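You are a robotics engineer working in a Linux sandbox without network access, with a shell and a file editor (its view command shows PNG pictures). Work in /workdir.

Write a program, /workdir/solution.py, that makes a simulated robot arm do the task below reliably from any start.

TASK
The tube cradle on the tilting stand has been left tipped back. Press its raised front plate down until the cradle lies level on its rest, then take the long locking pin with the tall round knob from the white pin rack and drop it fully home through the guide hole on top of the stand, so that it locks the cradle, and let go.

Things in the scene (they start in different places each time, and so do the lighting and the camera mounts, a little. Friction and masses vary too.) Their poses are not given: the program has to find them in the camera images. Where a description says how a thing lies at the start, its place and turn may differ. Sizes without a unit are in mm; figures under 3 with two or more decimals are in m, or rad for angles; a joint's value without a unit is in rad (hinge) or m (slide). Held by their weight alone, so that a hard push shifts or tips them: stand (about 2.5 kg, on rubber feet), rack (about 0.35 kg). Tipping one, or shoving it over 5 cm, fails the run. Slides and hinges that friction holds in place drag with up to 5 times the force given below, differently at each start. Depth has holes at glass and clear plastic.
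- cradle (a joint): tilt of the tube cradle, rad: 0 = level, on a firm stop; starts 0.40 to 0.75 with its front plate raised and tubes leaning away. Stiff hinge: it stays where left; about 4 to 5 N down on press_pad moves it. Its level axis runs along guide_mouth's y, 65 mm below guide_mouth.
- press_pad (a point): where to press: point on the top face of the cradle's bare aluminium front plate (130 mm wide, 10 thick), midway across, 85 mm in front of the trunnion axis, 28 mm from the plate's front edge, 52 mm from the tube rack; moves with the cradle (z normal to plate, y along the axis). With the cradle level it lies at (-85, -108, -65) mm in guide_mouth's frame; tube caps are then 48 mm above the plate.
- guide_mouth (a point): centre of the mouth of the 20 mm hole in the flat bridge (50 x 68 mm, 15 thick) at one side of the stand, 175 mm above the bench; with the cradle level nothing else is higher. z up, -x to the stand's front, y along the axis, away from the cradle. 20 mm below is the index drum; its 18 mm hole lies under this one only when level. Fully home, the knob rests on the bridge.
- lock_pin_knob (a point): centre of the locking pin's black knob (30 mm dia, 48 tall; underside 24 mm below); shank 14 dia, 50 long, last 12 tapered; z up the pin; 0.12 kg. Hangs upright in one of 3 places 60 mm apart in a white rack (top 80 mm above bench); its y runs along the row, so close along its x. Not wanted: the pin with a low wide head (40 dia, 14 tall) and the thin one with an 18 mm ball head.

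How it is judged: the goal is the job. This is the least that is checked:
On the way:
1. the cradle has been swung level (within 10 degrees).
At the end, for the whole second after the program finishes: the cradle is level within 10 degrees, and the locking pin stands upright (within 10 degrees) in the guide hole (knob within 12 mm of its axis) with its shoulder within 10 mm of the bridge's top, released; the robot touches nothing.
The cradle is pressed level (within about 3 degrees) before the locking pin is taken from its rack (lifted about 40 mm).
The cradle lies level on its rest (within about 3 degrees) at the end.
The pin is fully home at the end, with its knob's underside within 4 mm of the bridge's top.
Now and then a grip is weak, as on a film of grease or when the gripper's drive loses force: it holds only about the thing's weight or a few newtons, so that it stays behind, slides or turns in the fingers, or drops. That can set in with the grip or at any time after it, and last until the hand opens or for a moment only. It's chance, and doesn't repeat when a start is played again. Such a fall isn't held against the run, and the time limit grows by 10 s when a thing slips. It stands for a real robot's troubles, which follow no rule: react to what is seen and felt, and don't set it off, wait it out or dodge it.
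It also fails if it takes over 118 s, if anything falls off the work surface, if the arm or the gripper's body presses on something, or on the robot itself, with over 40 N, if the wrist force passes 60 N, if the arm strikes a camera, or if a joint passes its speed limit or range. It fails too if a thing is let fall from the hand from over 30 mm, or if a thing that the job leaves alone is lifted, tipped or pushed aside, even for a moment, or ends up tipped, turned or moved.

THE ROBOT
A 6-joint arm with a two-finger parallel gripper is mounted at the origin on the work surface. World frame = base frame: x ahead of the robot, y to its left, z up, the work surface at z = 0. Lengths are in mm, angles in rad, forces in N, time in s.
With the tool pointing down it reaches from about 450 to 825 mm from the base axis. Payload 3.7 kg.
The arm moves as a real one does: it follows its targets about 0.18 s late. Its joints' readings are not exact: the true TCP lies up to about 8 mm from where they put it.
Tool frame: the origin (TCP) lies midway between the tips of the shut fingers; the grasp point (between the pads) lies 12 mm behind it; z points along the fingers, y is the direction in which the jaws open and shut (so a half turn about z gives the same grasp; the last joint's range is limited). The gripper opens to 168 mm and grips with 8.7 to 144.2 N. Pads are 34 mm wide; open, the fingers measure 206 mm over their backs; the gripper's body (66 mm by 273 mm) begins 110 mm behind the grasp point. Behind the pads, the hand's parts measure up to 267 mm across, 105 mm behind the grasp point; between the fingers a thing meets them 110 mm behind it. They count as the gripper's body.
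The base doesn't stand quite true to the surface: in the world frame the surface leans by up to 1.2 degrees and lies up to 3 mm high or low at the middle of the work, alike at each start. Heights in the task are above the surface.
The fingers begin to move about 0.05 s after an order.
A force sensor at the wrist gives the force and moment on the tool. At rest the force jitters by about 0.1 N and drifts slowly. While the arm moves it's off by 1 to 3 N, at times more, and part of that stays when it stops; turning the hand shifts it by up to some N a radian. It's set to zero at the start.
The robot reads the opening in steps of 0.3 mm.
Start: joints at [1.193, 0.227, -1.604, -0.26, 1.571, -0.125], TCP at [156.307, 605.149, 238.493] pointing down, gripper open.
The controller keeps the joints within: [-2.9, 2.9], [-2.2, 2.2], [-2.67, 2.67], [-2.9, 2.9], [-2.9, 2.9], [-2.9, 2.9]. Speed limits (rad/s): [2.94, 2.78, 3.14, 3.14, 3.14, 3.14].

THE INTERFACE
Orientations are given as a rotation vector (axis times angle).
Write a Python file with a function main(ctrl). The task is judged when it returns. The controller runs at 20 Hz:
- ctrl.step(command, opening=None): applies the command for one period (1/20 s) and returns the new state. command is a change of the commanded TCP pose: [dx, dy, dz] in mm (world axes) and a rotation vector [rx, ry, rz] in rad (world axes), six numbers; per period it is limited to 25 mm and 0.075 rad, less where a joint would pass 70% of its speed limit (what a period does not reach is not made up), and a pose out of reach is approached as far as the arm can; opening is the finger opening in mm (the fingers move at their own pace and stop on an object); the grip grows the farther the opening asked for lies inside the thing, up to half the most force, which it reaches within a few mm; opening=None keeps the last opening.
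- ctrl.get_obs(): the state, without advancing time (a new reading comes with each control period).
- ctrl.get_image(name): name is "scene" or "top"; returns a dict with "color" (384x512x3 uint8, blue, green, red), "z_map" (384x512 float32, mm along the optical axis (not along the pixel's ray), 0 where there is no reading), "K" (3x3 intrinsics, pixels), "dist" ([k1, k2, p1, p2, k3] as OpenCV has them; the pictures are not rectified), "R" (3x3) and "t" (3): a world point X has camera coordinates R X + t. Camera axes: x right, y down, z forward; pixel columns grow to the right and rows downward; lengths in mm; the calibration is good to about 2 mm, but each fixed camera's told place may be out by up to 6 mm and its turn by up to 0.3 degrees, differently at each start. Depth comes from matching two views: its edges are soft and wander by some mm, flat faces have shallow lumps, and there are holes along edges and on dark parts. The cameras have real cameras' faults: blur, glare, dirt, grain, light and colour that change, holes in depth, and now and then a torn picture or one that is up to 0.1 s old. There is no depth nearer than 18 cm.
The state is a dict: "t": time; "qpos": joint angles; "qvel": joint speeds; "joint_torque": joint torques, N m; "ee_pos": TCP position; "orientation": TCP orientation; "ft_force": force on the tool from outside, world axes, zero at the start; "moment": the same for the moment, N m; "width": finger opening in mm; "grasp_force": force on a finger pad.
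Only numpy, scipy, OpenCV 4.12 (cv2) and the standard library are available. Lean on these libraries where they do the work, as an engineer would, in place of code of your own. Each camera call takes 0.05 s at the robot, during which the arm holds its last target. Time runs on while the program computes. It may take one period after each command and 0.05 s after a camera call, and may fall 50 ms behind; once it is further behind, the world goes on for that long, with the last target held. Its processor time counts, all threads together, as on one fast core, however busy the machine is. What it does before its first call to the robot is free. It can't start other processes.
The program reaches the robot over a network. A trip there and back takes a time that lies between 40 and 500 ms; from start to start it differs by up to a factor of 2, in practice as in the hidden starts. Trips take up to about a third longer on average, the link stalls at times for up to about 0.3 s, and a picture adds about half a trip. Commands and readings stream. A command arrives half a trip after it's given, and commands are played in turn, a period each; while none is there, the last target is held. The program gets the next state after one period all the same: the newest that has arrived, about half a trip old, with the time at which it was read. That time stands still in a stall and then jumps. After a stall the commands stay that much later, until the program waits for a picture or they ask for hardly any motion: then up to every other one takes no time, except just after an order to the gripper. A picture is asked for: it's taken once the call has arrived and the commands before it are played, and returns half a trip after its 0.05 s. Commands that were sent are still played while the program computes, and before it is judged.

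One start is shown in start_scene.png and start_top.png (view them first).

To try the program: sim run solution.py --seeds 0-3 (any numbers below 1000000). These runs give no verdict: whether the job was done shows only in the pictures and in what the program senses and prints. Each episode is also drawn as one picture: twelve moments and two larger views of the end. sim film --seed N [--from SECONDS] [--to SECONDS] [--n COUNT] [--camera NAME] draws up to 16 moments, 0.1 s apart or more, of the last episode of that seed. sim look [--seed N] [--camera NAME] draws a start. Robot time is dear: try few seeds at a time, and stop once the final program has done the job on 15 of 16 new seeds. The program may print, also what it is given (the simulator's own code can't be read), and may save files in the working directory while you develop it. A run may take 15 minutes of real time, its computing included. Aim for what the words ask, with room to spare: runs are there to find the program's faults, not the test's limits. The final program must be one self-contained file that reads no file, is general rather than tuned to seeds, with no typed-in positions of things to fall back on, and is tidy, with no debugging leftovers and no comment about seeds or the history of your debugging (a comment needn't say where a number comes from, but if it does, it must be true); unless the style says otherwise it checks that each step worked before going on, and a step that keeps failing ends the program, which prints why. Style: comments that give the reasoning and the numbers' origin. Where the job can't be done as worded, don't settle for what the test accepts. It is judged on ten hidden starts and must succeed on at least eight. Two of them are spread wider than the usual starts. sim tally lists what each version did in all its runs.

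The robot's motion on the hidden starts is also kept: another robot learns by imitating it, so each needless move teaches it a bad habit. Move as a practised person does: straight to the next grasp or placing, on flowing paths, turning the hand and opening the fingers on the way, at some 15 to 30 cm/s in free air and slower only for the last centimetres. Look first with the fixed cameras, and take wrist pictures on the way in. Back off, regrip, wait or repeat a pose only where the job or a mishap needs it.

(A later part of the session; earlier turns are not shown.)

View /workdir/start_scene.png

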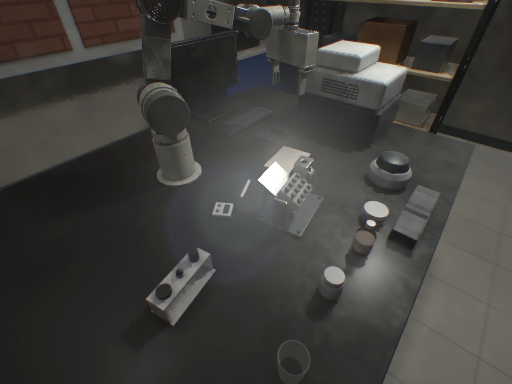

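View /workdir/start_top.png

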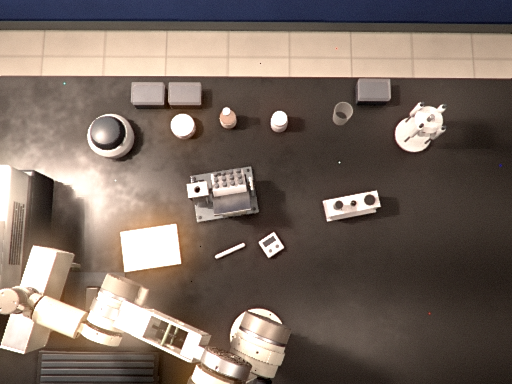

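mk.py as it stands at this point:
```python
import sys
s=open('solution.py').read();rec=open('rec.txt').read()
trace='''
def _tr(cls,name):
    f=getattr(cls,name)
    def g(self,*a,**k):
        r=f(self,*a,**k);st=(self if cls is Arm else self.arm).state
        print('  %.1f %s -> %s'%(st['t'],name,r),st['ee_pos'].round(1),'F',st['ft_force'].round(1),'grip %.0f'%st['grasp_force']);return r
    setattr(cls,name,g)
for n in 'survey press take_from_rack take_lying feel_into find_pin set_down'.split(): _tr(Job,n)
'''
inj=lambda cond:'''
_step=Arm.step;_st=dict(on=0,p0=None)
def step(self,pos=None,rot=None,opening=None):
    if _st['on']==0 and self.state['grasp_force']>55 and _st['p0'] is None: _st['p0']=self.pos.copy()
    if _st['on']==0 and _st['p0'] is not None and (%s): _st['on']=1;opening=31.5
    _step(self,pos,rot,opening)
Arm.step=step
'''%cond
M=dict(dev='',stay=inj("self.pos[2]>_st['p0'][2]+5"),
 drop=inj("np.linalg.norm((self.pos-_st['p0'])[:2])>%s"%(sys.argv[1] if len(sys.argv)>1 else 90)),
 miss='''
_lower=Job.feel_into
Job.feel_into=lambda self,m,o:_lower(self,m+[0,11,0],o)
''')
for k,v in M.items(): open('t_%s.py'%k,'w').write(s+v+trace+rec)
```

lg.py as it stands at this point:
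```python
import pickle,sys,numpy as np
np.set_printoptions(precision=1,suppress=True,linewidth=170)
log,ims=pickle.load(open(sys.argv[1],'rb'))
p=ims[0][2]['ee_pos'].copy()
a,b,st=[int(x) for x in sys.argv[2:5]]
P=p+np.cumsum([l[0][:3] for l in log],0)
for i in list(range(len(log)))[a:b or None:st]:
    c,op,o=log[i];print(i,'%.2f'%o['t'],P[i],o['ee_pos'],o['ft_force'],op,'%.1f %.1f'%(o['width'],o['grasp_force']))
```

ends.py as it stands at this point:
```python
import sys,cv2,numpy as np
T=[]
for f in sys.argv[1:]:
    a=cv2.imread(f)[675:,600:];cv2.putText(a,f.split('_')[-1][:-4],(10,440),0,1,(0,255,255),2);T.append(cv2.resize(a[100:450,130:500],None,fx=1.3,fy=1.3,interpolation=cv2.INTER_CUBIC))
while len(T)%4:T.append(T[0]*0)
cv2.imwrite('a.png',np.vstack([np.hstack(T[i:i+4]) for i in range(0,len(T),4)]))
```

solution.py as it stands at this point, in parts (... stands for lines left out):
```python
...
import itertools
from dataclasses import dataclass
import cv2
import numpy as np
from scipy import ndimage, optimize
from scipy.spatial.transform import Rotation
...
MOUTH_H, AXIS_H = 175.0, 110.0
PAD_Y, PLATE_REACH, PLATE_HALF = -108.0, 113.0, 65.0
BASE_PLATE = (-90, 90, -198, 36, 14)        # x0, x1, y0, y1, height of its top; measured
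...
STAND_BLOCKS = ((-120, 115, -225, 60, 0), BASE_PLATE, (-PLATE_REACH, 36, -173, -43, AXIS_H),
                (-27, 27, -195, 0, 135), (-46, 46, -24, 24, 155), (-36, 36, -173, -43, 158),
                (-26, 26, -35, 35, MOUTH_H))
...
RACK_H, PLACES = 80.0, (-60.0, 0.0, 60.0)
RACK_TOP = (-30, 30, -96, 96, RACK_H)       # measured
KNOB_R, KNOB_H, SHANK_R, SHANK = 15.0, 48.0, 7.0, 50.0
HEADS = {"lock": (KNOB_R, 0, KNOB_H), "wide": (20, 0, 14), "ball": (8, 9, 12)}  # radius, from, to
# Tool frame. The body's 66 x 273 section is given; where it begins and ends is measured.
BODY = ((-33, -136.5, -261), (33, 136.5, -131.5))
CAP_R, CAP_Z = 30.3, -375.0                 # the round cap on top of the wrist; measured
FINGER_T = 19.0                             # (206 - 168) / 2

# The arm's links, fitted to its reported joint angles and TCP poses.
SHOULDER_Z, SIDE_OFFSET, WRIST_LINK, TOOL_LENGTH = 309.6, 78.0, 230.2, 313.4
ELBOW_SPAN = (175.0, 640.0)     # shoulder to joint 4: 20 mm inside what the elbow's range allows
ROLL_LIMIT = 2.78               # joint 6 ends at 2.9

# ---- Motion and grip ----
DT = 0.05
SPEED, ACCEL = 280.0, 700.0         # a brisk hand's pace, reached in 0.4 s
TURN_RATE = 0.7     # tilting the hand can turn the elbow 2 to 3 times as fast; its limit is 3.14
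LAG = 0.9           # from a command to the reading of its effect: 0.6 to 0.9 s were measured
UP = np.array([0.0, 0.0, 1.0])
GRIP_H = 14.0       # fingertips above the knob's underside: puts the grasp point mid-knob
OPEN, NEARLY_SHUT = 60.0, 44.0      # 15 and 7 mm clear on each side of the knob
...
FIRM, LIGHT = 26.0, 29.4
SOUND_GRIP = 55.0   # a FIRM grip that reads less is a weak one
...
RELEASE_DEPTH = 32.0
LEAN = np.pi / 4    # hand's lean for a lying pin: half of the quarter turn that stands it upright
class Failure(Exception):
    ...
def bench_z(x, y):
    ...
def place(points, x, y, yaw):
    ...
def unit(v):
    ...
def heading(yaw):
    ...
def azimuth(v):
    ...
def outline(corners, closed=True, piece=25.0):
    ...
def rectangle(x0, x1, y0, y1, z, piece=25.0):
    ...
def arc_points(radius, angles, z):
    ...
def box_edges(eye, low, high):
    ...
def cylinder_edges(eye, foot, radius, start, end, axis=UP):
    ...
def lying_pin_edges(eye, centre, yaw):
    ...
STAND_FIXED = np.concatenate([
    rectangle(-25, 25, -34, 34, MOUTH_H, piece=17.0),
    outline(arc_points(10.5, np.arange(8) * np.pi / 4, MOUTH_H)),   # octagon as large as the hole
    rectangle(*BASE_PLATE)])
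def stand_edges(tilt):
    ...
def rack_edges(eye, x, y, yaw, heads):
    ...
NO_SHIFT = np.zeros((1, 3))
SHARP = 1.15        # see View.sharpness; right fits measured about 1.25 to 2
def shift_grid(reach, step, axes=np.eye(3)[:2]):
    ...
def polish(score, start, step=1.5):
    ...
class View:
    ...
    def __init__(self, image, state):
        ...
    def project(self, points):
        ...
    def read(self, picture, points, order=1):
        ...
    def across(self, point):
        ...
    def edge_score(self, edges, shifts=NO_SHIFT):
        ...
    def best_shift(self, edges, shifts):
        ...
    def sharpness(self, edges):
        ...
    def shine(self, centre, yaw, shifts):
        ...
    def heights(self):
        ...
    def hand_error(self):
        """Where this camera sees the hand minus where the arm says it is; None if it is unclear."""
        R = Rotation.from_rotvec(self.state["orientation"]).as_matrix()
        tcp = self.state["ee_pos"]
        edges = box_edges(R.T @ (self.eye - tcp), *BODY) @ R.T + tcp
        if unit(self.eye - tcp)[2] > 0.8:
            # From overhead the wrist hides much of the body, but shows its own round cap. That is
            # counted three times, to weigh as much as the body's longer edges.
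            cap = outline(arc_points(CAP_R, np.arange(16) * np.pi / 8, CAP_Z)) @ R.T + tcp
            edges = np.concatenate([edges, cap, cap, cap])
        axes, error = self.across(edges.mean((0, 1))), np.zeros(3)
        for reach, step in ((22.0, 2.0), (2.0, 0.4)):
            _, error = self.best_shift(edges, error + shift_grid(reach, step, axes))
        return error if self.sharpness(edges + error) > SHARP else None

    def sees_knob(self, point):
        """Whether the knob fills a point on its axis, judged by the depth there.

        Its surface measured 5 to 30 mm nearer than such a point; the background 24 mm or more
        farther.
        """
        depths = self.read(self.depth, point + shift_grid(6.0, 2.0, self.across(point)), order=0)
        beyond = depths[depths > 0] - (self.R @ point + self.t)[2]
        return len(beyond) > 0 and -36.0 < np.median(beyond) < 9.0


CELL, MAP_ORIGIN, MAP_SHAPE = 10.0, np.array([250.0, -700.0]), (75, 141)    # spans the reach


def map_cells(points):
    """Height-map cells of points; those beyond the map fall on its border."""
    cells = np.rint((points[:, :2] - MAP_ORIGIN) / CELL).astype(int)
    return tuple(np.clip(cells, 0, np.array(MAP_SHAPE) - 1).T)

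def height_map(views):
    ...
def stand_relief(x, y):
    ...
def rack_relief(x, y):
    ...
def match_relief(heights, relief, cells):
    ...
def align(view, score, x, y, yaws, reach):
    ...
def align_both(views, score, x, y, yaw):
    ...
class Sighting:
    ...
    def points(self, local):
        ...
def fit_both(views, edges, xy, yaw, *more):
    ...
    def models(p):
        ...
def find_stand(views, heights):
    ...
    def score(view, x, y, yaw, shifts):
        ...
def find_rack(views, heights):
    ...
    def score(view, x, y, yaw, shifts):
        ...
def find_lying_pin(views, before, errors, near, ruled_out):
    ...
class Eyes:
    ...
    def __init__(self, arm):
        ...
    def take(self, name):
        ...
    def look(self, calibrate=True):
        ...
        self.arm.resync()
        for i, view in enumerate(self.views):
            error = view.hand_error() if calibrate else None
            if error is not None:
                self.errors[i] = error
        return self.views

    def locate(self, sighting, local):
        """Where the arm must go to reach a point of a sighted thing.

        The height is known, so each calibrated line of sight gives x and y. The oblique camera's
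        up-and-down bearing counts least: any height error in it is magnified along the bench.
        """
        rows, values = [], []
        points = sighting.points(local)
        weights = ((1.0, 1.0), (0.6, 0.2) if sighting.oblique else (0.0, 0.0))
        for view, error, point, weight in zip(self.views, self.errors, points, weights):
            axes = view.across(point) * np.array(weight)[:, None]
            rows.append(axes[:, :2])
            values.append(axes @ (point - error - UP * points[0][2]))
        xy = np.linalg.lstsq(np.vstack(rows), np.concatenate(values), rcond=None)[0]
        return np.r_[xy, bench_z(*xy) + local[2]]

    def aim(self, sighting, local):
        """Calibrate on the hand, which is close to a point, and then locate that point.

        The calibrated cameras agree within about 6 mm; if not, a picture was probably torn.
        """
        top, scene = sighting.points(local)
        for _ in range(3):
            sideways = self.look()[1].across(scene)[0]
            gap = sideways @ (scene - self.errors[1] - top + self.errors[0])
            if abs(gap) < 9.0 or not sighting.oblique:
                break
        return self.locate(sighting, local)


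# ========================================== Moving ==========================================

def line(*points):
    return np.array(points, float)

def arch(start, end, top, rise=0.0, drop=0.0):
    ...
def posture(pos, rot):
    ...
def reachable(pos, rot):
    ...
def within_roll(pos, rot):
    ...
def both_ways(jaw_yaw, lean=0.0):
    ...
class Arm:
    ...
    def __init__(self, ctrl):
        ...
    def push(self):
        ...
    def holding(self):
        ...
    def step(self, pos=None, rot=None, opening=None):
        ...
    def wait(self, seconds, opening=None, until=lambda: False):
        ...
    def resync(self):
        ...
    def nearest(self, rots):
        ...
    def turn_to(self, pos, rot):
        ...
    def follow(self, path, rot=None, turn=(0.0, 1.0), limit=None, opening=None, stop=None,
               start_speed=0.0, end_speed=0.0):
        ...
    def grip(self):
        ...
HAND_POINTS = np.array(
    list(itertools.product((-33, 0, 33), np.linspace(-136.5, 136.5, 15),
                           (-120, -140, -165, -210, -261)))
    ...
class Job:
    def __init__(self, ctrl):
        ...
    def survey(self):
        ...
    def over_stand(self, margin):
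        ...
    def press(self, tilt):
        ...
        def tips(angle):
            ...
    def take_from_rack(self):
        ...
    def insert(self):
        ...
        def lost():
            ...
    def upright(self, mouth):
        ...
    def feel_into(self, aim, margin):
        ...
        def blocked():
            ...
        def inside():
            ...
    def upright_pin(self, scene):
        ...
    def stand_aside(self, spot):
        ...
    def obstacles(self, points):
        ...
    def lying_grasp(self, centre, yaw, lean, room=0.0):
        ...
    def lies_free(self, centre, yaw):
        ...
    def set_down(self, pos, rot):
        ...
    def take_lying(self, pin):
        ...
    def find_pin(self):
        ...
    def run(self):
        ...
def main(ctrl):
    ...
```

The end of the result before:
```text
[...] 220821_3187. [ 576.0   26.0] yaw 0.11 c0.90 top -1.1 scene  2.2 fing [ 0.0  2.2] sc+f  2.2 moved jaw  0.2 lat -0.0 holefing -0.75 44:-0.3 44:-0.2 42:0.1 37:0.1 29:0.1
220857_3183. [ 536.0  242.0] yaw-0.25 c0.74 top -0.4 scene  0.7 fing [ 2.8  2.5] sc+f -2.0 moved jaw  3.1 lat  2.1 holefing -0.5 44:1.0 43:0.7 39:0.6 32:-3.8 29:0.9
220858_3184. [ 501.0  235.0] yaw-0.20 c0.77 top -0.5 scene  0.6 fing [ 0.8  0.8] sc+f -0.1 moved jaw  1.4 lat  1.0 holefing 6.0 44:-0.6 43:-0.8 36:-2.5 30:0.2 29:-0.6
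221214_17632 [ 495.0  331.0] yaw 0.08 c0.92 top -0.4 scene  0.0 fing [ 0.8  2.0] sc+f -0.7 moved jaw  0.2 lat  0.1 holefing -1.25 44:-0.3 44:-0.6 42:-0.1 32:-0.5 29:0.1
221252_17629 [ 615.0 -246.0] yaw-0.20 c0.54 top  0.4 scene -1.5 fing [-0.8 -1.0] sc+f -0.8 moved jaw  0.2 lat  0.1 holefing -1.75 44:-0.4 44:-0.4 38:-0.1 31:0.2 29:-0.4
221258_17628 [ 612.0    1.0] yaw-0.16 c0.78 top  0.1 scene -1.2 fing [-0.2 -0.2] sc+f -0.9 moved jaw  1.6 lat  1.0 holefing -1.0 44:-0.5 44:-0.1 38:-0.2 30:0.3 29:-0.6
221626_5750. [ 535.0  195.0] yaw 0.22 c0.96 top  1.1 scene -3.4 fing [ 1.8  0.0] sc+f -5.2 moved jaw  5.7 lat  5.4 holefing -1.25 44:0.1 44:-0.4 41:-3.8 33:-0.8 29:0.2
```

```bash
cd /workdir && cat probe.log | grep -v "^seed.*drawn" | head -40; cat > dg6.py <<'E'
import pickle,sys,glob,numpy as np,cv2
from solution import *
np.set_printoptions(precision=1,suppress=True,linewidth=190,floatmode='fixed',sign=' ')
out=[]
for f in '218808_10453 219429_21667 219089_13891 219190_15398 220119_29669 219437_21672 220858_3184 220166_30805 219068_13884 221214_17632 219159_15136 220188_30804'.split():
    log,ims=pickle.load(open('data/run_%s.pkl'%f,'rb'))
    n,im0,st,k=[i for i in ims if i[0]=='scene'][1];v=View(im0,st)
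    im=cv2.undistort(im0['color'],np.array(im0['K']),np.array(im0['dist']))
    Z=int(9*np.linalg.norm(v.eye-st['ee_pos'])/1000+.5);im=cv2.resize(im,None,fx=Z,fy=Z,interpolation=cv2.INTER_CUBIC)
    def draw(E,c):
        for a,b in (v.project(E)+.5)*Z: cv2.line(im,tuple(a.astype(int)),tuple(b.astype(int)),c,1)
    R=Rotation.from_rotvec(v.state['orientation']).as_matrix();tcp=v.state['ee_pos'];e=v.hand_error();w=st['width']/2
    eye=R.T@(v.eye-tcp)
    for lo,hi in (((-17,w,-55),(17,w+19,0)),((-17,-w-19,-55),(17,-w,0))): draw(box_edges(eye,lo,hi)@R.T+tcp+e,(0,255,0))
    out.append(cv2.getRectSubPix(im,(460,520),tuple(map(float,v.project(tcp+UP*25)*Z))))
cv2.imwrite('a.png',np.vstack([np.hstack(out[i:i+4]) for i in (0,4,8)]))
E
python3 dg6.py
```

View /workdir/a.png

```text
seed 2: ran (30.57 s, 1.67 s of it while the program computed)
  peaks (forces smoothed over 0.04 s; joint_speed as a share of its limit): {'wrist_N': 28.93, 'joint_speed': 0.27}
  printed:
       hand [4.4 5.1 2.2] 1.7
       hand [0.1 2.  8.2] 1.27
       fit [563.3 397.9 549.9 406.7 -21.1  69.7] [1.64 1.34]
       fit [569.3 -96.1 555.  -90.5 -22.2] [1.64 1.7 ]
       heads ('ball', 'wide', 'lock') 1.097
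       press True 0.2 [-9.5 -2.6 10.5] 7.8667
       hand [11.4  3.4  2.8] 1.29
       hand [-0.6  4.2  5.7] 1.66
       pin corr [ -5.3   2.6 -48.9] 11.1667
       grip [ 0.2 -0.5 -1. ] 28.857999999999997 12.5083
       hand [6.1 6.  3.4] 1.47
       hand [-2.   1.7  8.9] 1.4
       hole corr [  4.4  -3.  -62.1] 16.1583 15.477633029222488
       seat True [-0.1  0.9  0.3] [-10.   -1.    6.5] 19.5667
       probe [ 0.98 -0.22  0.  ] [-0.5 -4.9]
       probe [ 0.22  0.98 -0.  ] [ 0.9 -4.5]
       GT [-3.1 -1.2  3. ] abs [553.9 390.  188.3]
       hand [5.4 2.7 2.2] 1.45
       hand [-2.2  1.2  8.2] 1.49
    done: the cradle is level and the pin is home
    data/run_219068_13884.pkl
seed 3: ran (36.45 s, 1.74 s of it while the program computed)
  peaks (forces smoothed over 0.04 s; joint_speed as a share of its limit): {'wrist_N': 41.62, 'joint_speed': 0.29}
  printed:
       hand [-2.5  0.5  0.3] 1.76
       hand [-1.1 -0.5  1.2] 1.27
       fit [ 521.  -197.4  518.2 -190.7    3.8   49.3] [1.6  1.73]
       fit [525.6  98.4 520.9 106.7 -16.6] [1.63 1.59]
       heads ('wide', 'lock', 'ball') 1.097
       press True -0.05 [-13.    6.1  16. ] 10.3333
       hand [ 4.  -0.6  0.8] 1.33
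       hand [-0.3  1.9  3.6] 1.55
       pin corr [ -5.1   1.6 -48.9] 14.0583
       grip [ 0.1  0.4 -1.6] 28.857999999999997 15.6
       hand [ 3.7 -2.2  1.1] 1.44
       hand [0.1 3.5 4.3] 1.64
       hole corr [ -0.5   0.4 -62. ] 19.0583 12.418210431933403
```

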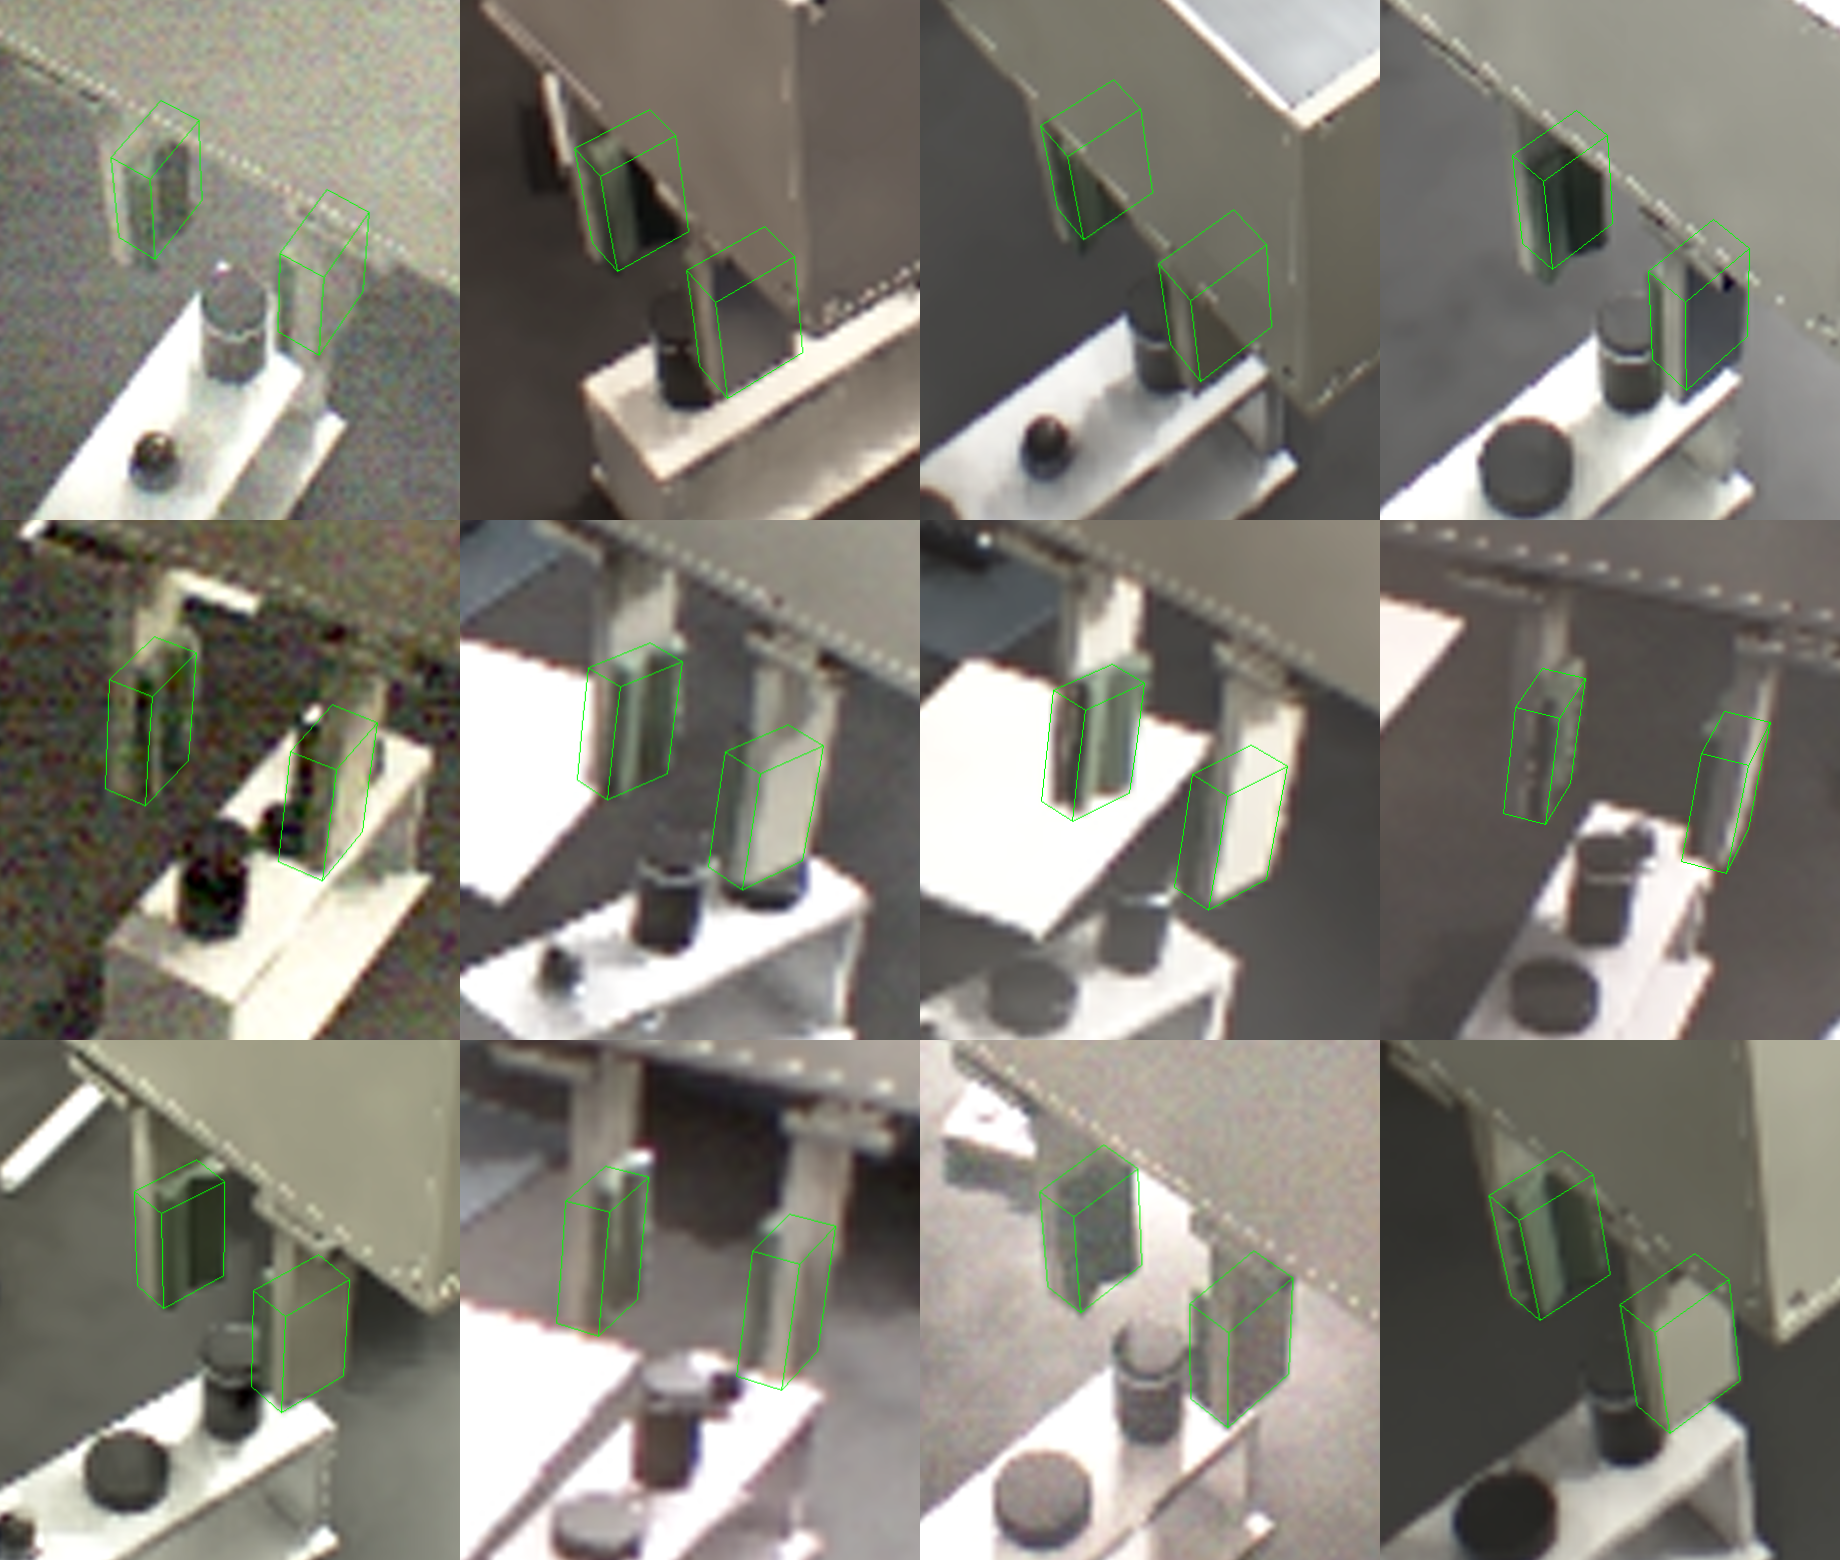

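```bash
cd /workdir && cp solution.py v15.py && python3 - <<'E'
exec(open('ed.py').read())
rep('''        return error if self.sharpness(edges + error) > SHARP else None

''','''        return error if self.sharpness(edges + error) > SHARP else None

    def finger_error(self, error):
        """A hand_error corrected sideways on the open fingers; None if they can't be seen.

        The hand leans a little more than the arm says, which puts the fingertips up to 3 mm
        (measured) from where the body's fit has them.
        """
        R = Rotation.from_rotvec(self.state["orientation"]).as_matrix()
        tcp, half = self.state["ee_pos"], self.state["width"] / 2
        # From steeper than 45 degrees the body hides them; a held knob confuses their edges.
        if unit(self.eye - tcp)[2] > 0.7 or half < KNOB_R + 10.0:
            return None
        edges = np.concatenate([
            box_edges(R.T @ (self.eye - tcp), (-17, y, -PAD_LENGTH), (17, y + FINGER_T, 0))
            for y in (half, -half - FINGER_T)])
        edges = edges[edges[:, :, 2].max(1) > 1.0 - PAD_LENGTH]     # the fingers go on upwards
        sideways = self.across(tcp)[0] * np.linspace(-3.0, 3.0, 25)[:, None]
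        return self.best_shift(edges @ R.T + tcp, error + sideways)[1]

''')
rep('''FINGER_T = 19.0                             # (206 - 168) / 2
''','''FINGER_T = 19.0                             # (206 - 168) / 2
PAD_LENGTH = 55.0                           # measured
''')
rep('''    def locate(self, sighting, local):
''','''    def locate(self, sighting, local, sideways_weight=0.6):
''')
rep('''        up-and-down bearing counts least: any height error in it is magnified along the bench.
''','''        sideways bearing counts by the given weight against the top camera's 1. Its up-and-down
        bearing counts least: any height error in it is magnified along the bench.
''')
rep("(0.6, 0.2) if sighting.oblique","(sideways_weight, 0.2) if sighting.oblique")
rep('''            if abs(gap) < 9.0 or not sighting.oblique:
                break
        return self.locate(sighting, local)
''','''            if abs(gap) < 9.0 or not sighting.oblique:
                on_fingers = self.views[1].finger_error(self.errors[1])
                if on_fingers is None:
                    break
                # Jaws that close off-centre shove the rack. This bearing, taken on the fingers
                # themselves, measured about 1.7 times as exact as the top camera's.
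                self.errors[1] = on_fingers
                return self.locate(sighting, local, sideways_weight=1.7)
        return self.locate(sighting, local)
''')
save()
E
python3 mk.py; sim run t_dev.py --seeds 502,509,504 | grep -v "^ *[0-9.]* \(survey\|press\)"; sim tally | tail -1; python3 dg5.py | tail -4
```

```text
seed 502: ran (22.86 s, 0.91 s of it while the program computed)
  peaks (forces smoothed over 0.04 s; joint_speed as a share of its limit): {'wrist_N': 24.24, 'joint_speed': 0.26}
  printed:
      13.9 take_from_rack -> True [532.4 193.5  91.8] F [ 0.4  0.4 -0.8] grip 71
      19.2 feel_into -> True [547.  -77.8 232.6] F [ 0.1  0.2 -1.1] grip 15
      21.3 find_pin -> home [547.4 -77.9 296.2] F [0.3 0.1 0.5] grip 0
    done: the cradle is level and the pin is home
    data/run_221907_6812.pkl
seed 509: ran (25.47 s, 1.13 s of it while the program computed)
  peaks (forces smoothed over 0.04 s; joint_speed as a share of its limit): {'wrist_N': 26.51, 'joint_speed': 0.28}
  printed:
      15.8 take_from_rack -> True [475.9 195.3  92.8] F [-0.3  0.3 -1.1] grip 72
      21.7 feel_into -> True [ 512.6 -176.3  233.7] F [-0.4  0.3 -1.3] grip 15
      24.0 find_pin -> home [ 512.6 -176.2  297.3] F [-0.   0.5  0.1] grip 0
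    done: the cradle is level and the pin is home
    data/run_221907_6814.pkl
seed 504: ran (27.33 s, 1.02 s of it while the program computed)
  peaks (forces smoothed over 0.04 s; joint_speed as a share of its limit): {'wrist_N': 21.83, 'joint_speed': 0.3}
  printed:
      15.4 take_from_rack -> True [488.2 162.1  92.6] F [-0.2  0.5 -0.9] grip 72
      23.6 feel_into -> True [ 559.2 -130.7  232.7] F [-0.3  0.4 -1.1] grip 22
      25.9 find_pin -> home [ 559.2 -130.7  296.3] F [ 0.   0.4 -0. ] grip 0
    done: the cradle is level and the pin is home
    data/run_221907_6815.pkl
seed 502 drawn, picture: /workdir/pics/film_98_502.png
seed 504 drawn, picture: /workdir/pics/film_98_504.png
seed 509 drawn, picture: /workdir/pics/film_98_509.png
3 run
The program as it stands hasn't run.
221626_5750. [ 535.0  195.0] yaw 0.22 c0.96 top  1.1 scene -3.4 fing [ 1.8  0.0] sc+f -5.2 moved jaw  5.7 lat  5.4 holefing -1.25 44:0.1 44:-0.4 41:-3.8 33:-0.8 29:0.2
221907_6812. [ 532.0  194.0] yaw 0.22 c0.96 top  4.8 scene -0.1 fing [ 1.8  0.5] sc+f -1.9 moved jaw  2.9 lat  2.6 holefing -1.0 44:0.1 40:0.4 33:-1.7 30:0.9 29:0.5
221907_6814. [ 476.0  195.0] yaw-0.15 c0.75 top -0.5 scene  0.4 fing [ 0.5  0.5] sc+f -0.1 moved jaw  2.7 lat  2.4 holefing -1.5 44:-0.4 41:-0.6 37:-0.6 30:-0.3 29:-0.4
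221907_6815. [ 488.0  162.0] yaw 0.21 c0.93 top -0.3 scene  0.6 fing [ 0.8  1.2] sc+f -0.2 moved jaw  1.2 lat  1.3 holefing -1.75 44:-0.0 41:-0.3 36:-0.2 31:-0.1 29:-0.1
```

```bash
cd /workdir && sim tally | tail -3; python3 lg.py data/run_221907_6814.pkl 235 275 1
```

```text
version 16, t_dev.py: 1 runs, on seeds 502; peak wrist force 25 N, highest fall 9 mm, largest shift of a thing to be left alone 8 mm
version 17, t_dev.py: 3 runs, on seeds 502,504,509; peak wrist force 26 N, highest fall 8 mm, largest shift of a thing to be left alone 4 mm
The program as it stands hasn't run.
235 15.32 [475.8 195.   92. ] [475.8 195.6 115.9] [-0.6  1.  -0.5] 26.0 58.9 0.0
236 15.37 [475.8 195.   92. ] [475.6 195.5 110.3] [-0.2  0.3 -0.9] 26.0 53.7 0.0
237 15.48 [475.8 195.   92. ] [474.7 195.3  98.2] [-0.5  0.9 -1.9] 26.0 44.8 0.0
238 15.53 [475.8 195.   92. ] [474.3 195.2  94.5] [-0.6  0.1 -2.2] 26.0 44.2 0.0
239 15.58 [475.8 195.   92. ] [474.2 195.1  92.5] [-0.3  0.1 -1.6] 26.0 44.2 0.0
240 15.63 [475.8 195.   92. ] [474.6 195.1  92. ] [-0.6  0.3 -0.9] 26.0 41.4 0.0
241 15.68 [475.8 195.   92. ] [475.1 195.2  92.3] [-0.6 -0.1  0. ] 26.0 36.5 0.0
242 15.72 [475.8 195.   92. ] [475.6 195.3  92.6] [-0.2  0.8 -0.3] 26.0 30.4 3.5
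243 15.78 [475.8 195.   92. ] [475.9 195.3  92.8] [-0.3  0.3 -1.1] 26.0 28.9 71.5
244 15.82 [475.8 195.   92.9] [475.9 195.3  92.8] [-0.5  0.5 -1.1] None 28.9 71.5
245 15.87 [475.8 195.   95.5] [476.  195.3  92.8] [-0.2  0.5 -1.2] None 28.9 71.5
246 15.92 [475.8 195.   99.9] [476.  195.3  92.8] [-0.4  0.4 -1.2] None 28.9 71.5
247 15.97 [475.8 195.  105.9] [476.  195.2  92.8] [-0.5  0.4 -1.3] None 28.9 71.5
248 16.02 [475.8 195.  113.8] [476.  195.2  92.8] [-0.2  0.4 -1.2] None 28.9 71.5
249 16.02 [475.8 195.  123.4] [476.  195.2  92.8] [-0.1  0.4 -1.3] None 28.9 71.5
250 16.07 [475.8 195.  134.7] [476.  195.2  92.8] [-0.4  0.4 -1.3] None 28.9 71.5
251 16.12 [475.8 195.  147.8] [476.  195.2  92.8] [-0.2  0.4 -1.3] None 28.9 71.5
252 16.23 [475.8 194.8 161.7] [476.  195.2  92.8] [-0.2  0.3 -1.3] None 28.9 71.5
253 16.27 [475.9 193.3 175.6] [476.  195.2  92.8] [-0.2  0.4 -1.2] None 28.9 71.5
254 16.31 [476.2 190.5 189.3] [476.  195.2  92.8] [ 0.1  0.5 -1. ] None 28.9 71.5
255 16.36 [476.7 186.2 202.5] [475.3 195.   92.8] [ 0.3  0.5 -2.2] None 28.9 71.5
256 16.43 [477.2 180.4 214.6] [473.9 194.7  94.5] [-0.5  0.2 -3.1] None 28.9 71.5
257 16.48 [478.  173.2 225.7] [473.8 194.7  98.2] [ 0.6  0.3 -2.6] None 28.9 71.5
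258 16.52 [478.8 164.5 235.8] [474.  194.7 101.8] [ 0.8  0.1 -2.8] None 28.9 71.5
259 16.57 [479.9 154.3 244.9] [474.5 194.8 108.6] [ 0.8 -0.3 -1.8] None 28.9 71.5
260 16.62 [481.  143.  252.9] [475.  195.  116.1] [ 0.9  0.4 -1.9] None 28.9 71.5
261 16.68 [482.2 130.8 259.7] [474.9 194.9 125.8] [-0.6 -0.9 -2.7] None 28.9 71.5
262 16.73 [483.5 118.  265.2] [474.9 194.9 135.8] [ 0.1  0.2 -3.3] None 28.9 71.5
263 16.78 [484.8 104.9 269.7] [475.4 194.7 149.4] [-0.7 -0.1 -1.5] None 28.9 71.5
264 16.83 [486.2  91.5 273.4] [475.9 194.1 162.1] [-1.3  0.2 -1.5] None 28.9 71.5
265 16.88 [487.5  77.9 276.2] [476.6 193.1 172.8] [-0.8  0.5  0.3] None 28.9 71.5
266 16.88 [488.9  64.1 278.4] [476.6 193.1 172.8] [-0.8  0.5  0.3] None 28.9 71.5
267 16.93 [490.3  50.3 279.9] [477.  190.9 184.9] [-0.6  0.7 -0.6] None 28.9 71.5
268 16.98 [491.7  36.5 281. ] [477.3 187.5 196.7] [-0.8  2.4 -1.4] None 28.9 71.5
269 17.03 [493.1  22.6 281.6] [477.9 181.7 210.1] [-0.5  1.6 -0.6] None 28.9 71.5
270 17.03 [494.5   8.7 281.7] [477.9 181.7 210.1] [-0.5  1.6 -0.6] None 28.9 71.5
271 17.03 [495.9  -5.2 281.7] [477.9 181.7 210.1] [-0.5  1.6 -0.6] None 28.9 71.5
272 17.03 [497.3 -19.1 281.7] [477.9 181.7 210.1] [-0.5  1.6 -0.6] None 28.9 71.5
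273 17.23 [498.7 -33.  281.6] [481.6 148.9 248.3] [-0.5  1.7 -0.6] None 28.9 71.5
274 17.33 [500.1 -46.9 281.4] [484.3 123.1 263.1] [-0.1 -0.1 -0. ] None 28.9 71.5
```

```bash
cd /workdir && python3 - <<'E'
exec(open('ed.py').read())
rep('''        The hand leans a little more than the arm says, which puts the fingertips up to 3 mm
        (measured) from where the body's fit has them.
''','''        The fingertips are 200 mm below the body's middle, and were measured up to about 3 mm
        from where its fit has them.
''')
rep("PAD_LENGTH = 55.0                           # measured\n","PAD_LENGTH = 55.0                           # measured, roughly\n")
save()
E
awk 'length>100' solution.py; md5sum solution.py; sim run solution.py --seeds 520-527; sim tally | tail -1
```

```text
861476b2e7d52330fc53d32381e17ce6  solution.py
seed 520: ran (22.17 s, 0.65 s of it while the program computed)
  peaks (forces smoothed over 0.04 s; joint_speed as a share of its limit): {'wrist_N': 27.41, 'joint_speed': 0.22}
  printed:
    done: the cradle is level and the pin is home
seed 521: ran (24.12 s, 0.69 s of it while the program computed)
  peaks (forces smoothed over 0.04 s; joint_speed as a share of its limit): {'wrist_N': 24.89, 'joint_speed': 0.22}
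  printed:
    done: the cradle is level and the pin is home
seed 522: ran (26.02 s, 0.85 s of it while the program computed)
  peaks (forces smoothed over 0.04 s; joint_speed as a share of its limit): {'wrist_N': 29.52, 'joint_speed': 0.33}
  printed:
    done: the cradle is level and the pin is home
seed 523: ran (23.59 s, 0.64 s of it while the program computed)
  peaks (forces smoothed over 0.04 s; joint_speed as a share of its limit): {'wrist_N': 19.66, 'joint_speed': 0.27}
  printed:
    done: the cradle is level and the pin is home
seed 524: ran (25.41 s, 1.35 s of it while the program computed)
  peaks (forces smoothed over 0.04 s; joint_speed as a share of its limit): {'wrist_N': 28.68, 'joint_speed': 0.25}
  printed:
    done: the cradle is level and the pin is home
seed 525: ran (23.32 s, 1.32 s of it while the program computed)
  peaks (forces smoothed over 0.04 s; joint_speed as a share of its limit): {'wrist_N': 20.73, 'joint_speed': 0.28}
  printed:
    done: the cradle is level and the pin is home
seed 526: ran (24.59 s, 0.62 s of it while the program computed)
  peaks (forces smoothed over 0.04 s; joint_speed as a share of its limit): {'wrist_N': 29.39, 'joint_speed': 0.29}
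  printed:
    done: the cradle is level and the pin is home
seed 527: ran (24.4 s, 0.72 s of it while the program computed)
  peaks (forces smoothed over 0.04 s; joint_speed as a share of its limit): {'wrist_N': 32.73, 'joint_speed': 0.25}
  printed:
    done: the cradle is level and the pin is home
seed 520 drawn, picture: /workdir/pics/film_106_520.png
seed 521 drawn, picture: /workdir/pics/film_106_521.png
seed 522 drawn, picture: /workdir/pics/film_106_522.png
seed 523 drawn, picture: /workdir/pics/film_106_523.png
seed 524 drawn, picture: /workdir/pics/film_106_524.png
seed 525 drawn, picture: /workdir/pics/film_106_525.png
seed 526 drawn, picture: /workdir/pics/film_106_526.png
seed 527 drawn, picture: /workdir/pics/film_106_527.png
8 run
version 18, solution.py as it stands: 8 runs, on seeds 520-527; peak wrist force 33 N, highest fall 11 mm, largest shift of a thing to be left alone 4 mm
```

```bash
cd /workdir && sim run solution.py --seeds 528-535 | grep -v drawn; sim tally | tail -1; python3 ends.py $(ls pics/film_*_52[0-9].png pics/film_*_53[0-5].png)
```

View /workdir/a.png

```text
seed 528: ran (27.7 s, 0.82 s of it while the program computed)
  peaks (forces smoothed over 0.04 s; joint_speed as a share of its limit): {'wrist_N': 24.92, 'joint_speed': 0.24}
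  printed:
    done: the cradle is level and the pin is home
seed 529: ran (23.77 s, 0.9 s of it while the program computed)
  peaks (forces smoothed over 0.04 s; joint_speed as a share of its limit): {'wrist_N': 27.02, 'joint_speed': 0.22}
  printed:
    done: the cradle is level and the pin is home
seed 530: ran (24.02 s, 0.96 s of it while the program computed)
  peaks (forces smoothed over 0.04 s; joint_speed as a share of its limit): {'wrist_N': 26.61, 'joint_speed': 0.26}
  printed:
    done: the cradle is level and the pin is home
seed 531: ran (23.42 s, 0.89 s of it while the program computed)
  peaks (forces smoothed over 0.04 s; joint_speed as a share of its limit): {'wrist_N': 26.15, 'joint_speed': 0.27}
  printed:
    done: the cradle is level and the pin is home
seed 532: ran (24.57 s, 0.78 s of it while the program computed)
  peaks (forces smoothed over 0.04 s; joint_speed as a share of its limit): {'wrist_N': 27.04, 'joint_speed': 0.27}
  printed:
    done: the cradle is level and the pin is home
seed 533: ran (23.96 s, 0.78 s of it while the program computed)
  peaks (forces smoothed over 0.04 s; joint_speed as a share of its limit): {'wrist_N': 26.32, 'joint_speed': 0.22}
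  printed:
    done: the cradle is level and the pin is home
seed 534: ran (27.86 s, 0.83 s of it while the program computed)
  peaks (forces smoothed over 0.04 s; joint_speed as a share of its limit): {'wrist_N': 17.74, 'joint_speed': 0.29}
  printed:
    done: the cradle is level and the pin is home
seed 535: ran (22.54 s, 0.68 s of it while the program computed)
  peaks (forces smoothed over 0.04 s; joint_speed as a share of its limit): {'wrist_N': 27.04, 'joint_speed': 0.26}
  printed:
    done: the cradle is level and the pin is home
8 run
version 18, solution.py as it stands: 16 runs, on seeds 520-535; peak wrist force 33 N, highest fall 11 mm, largest shift of a thing to be left alone 4 mm
```

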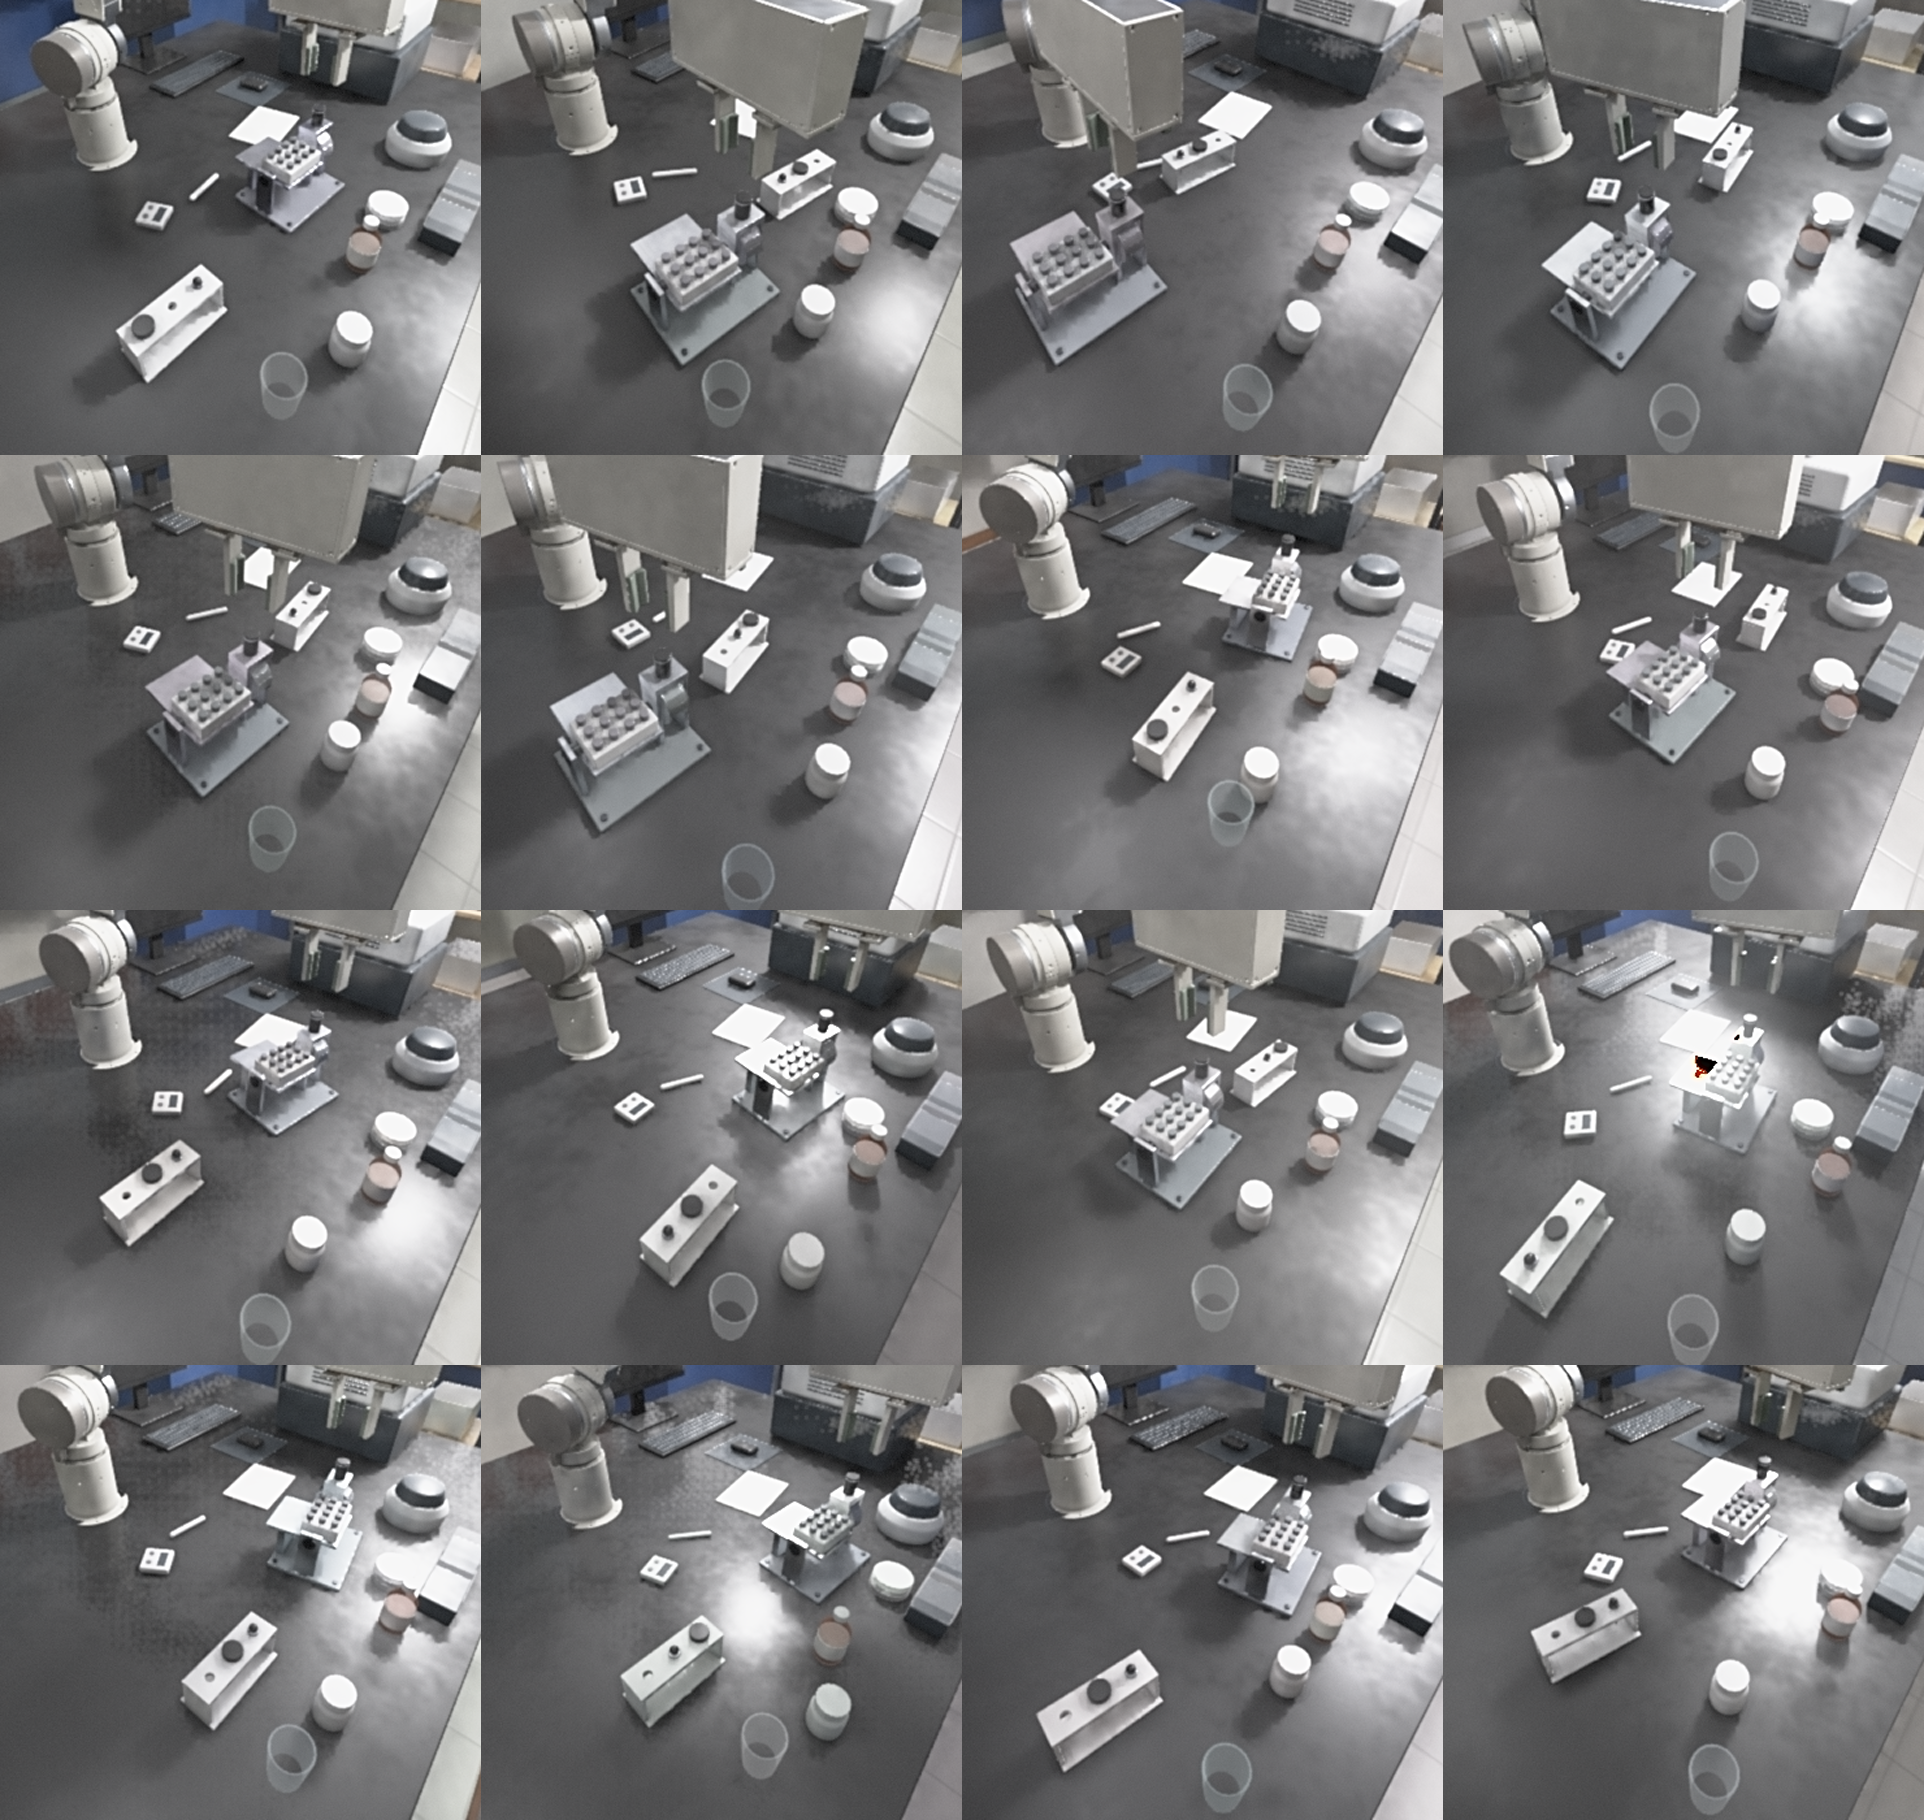

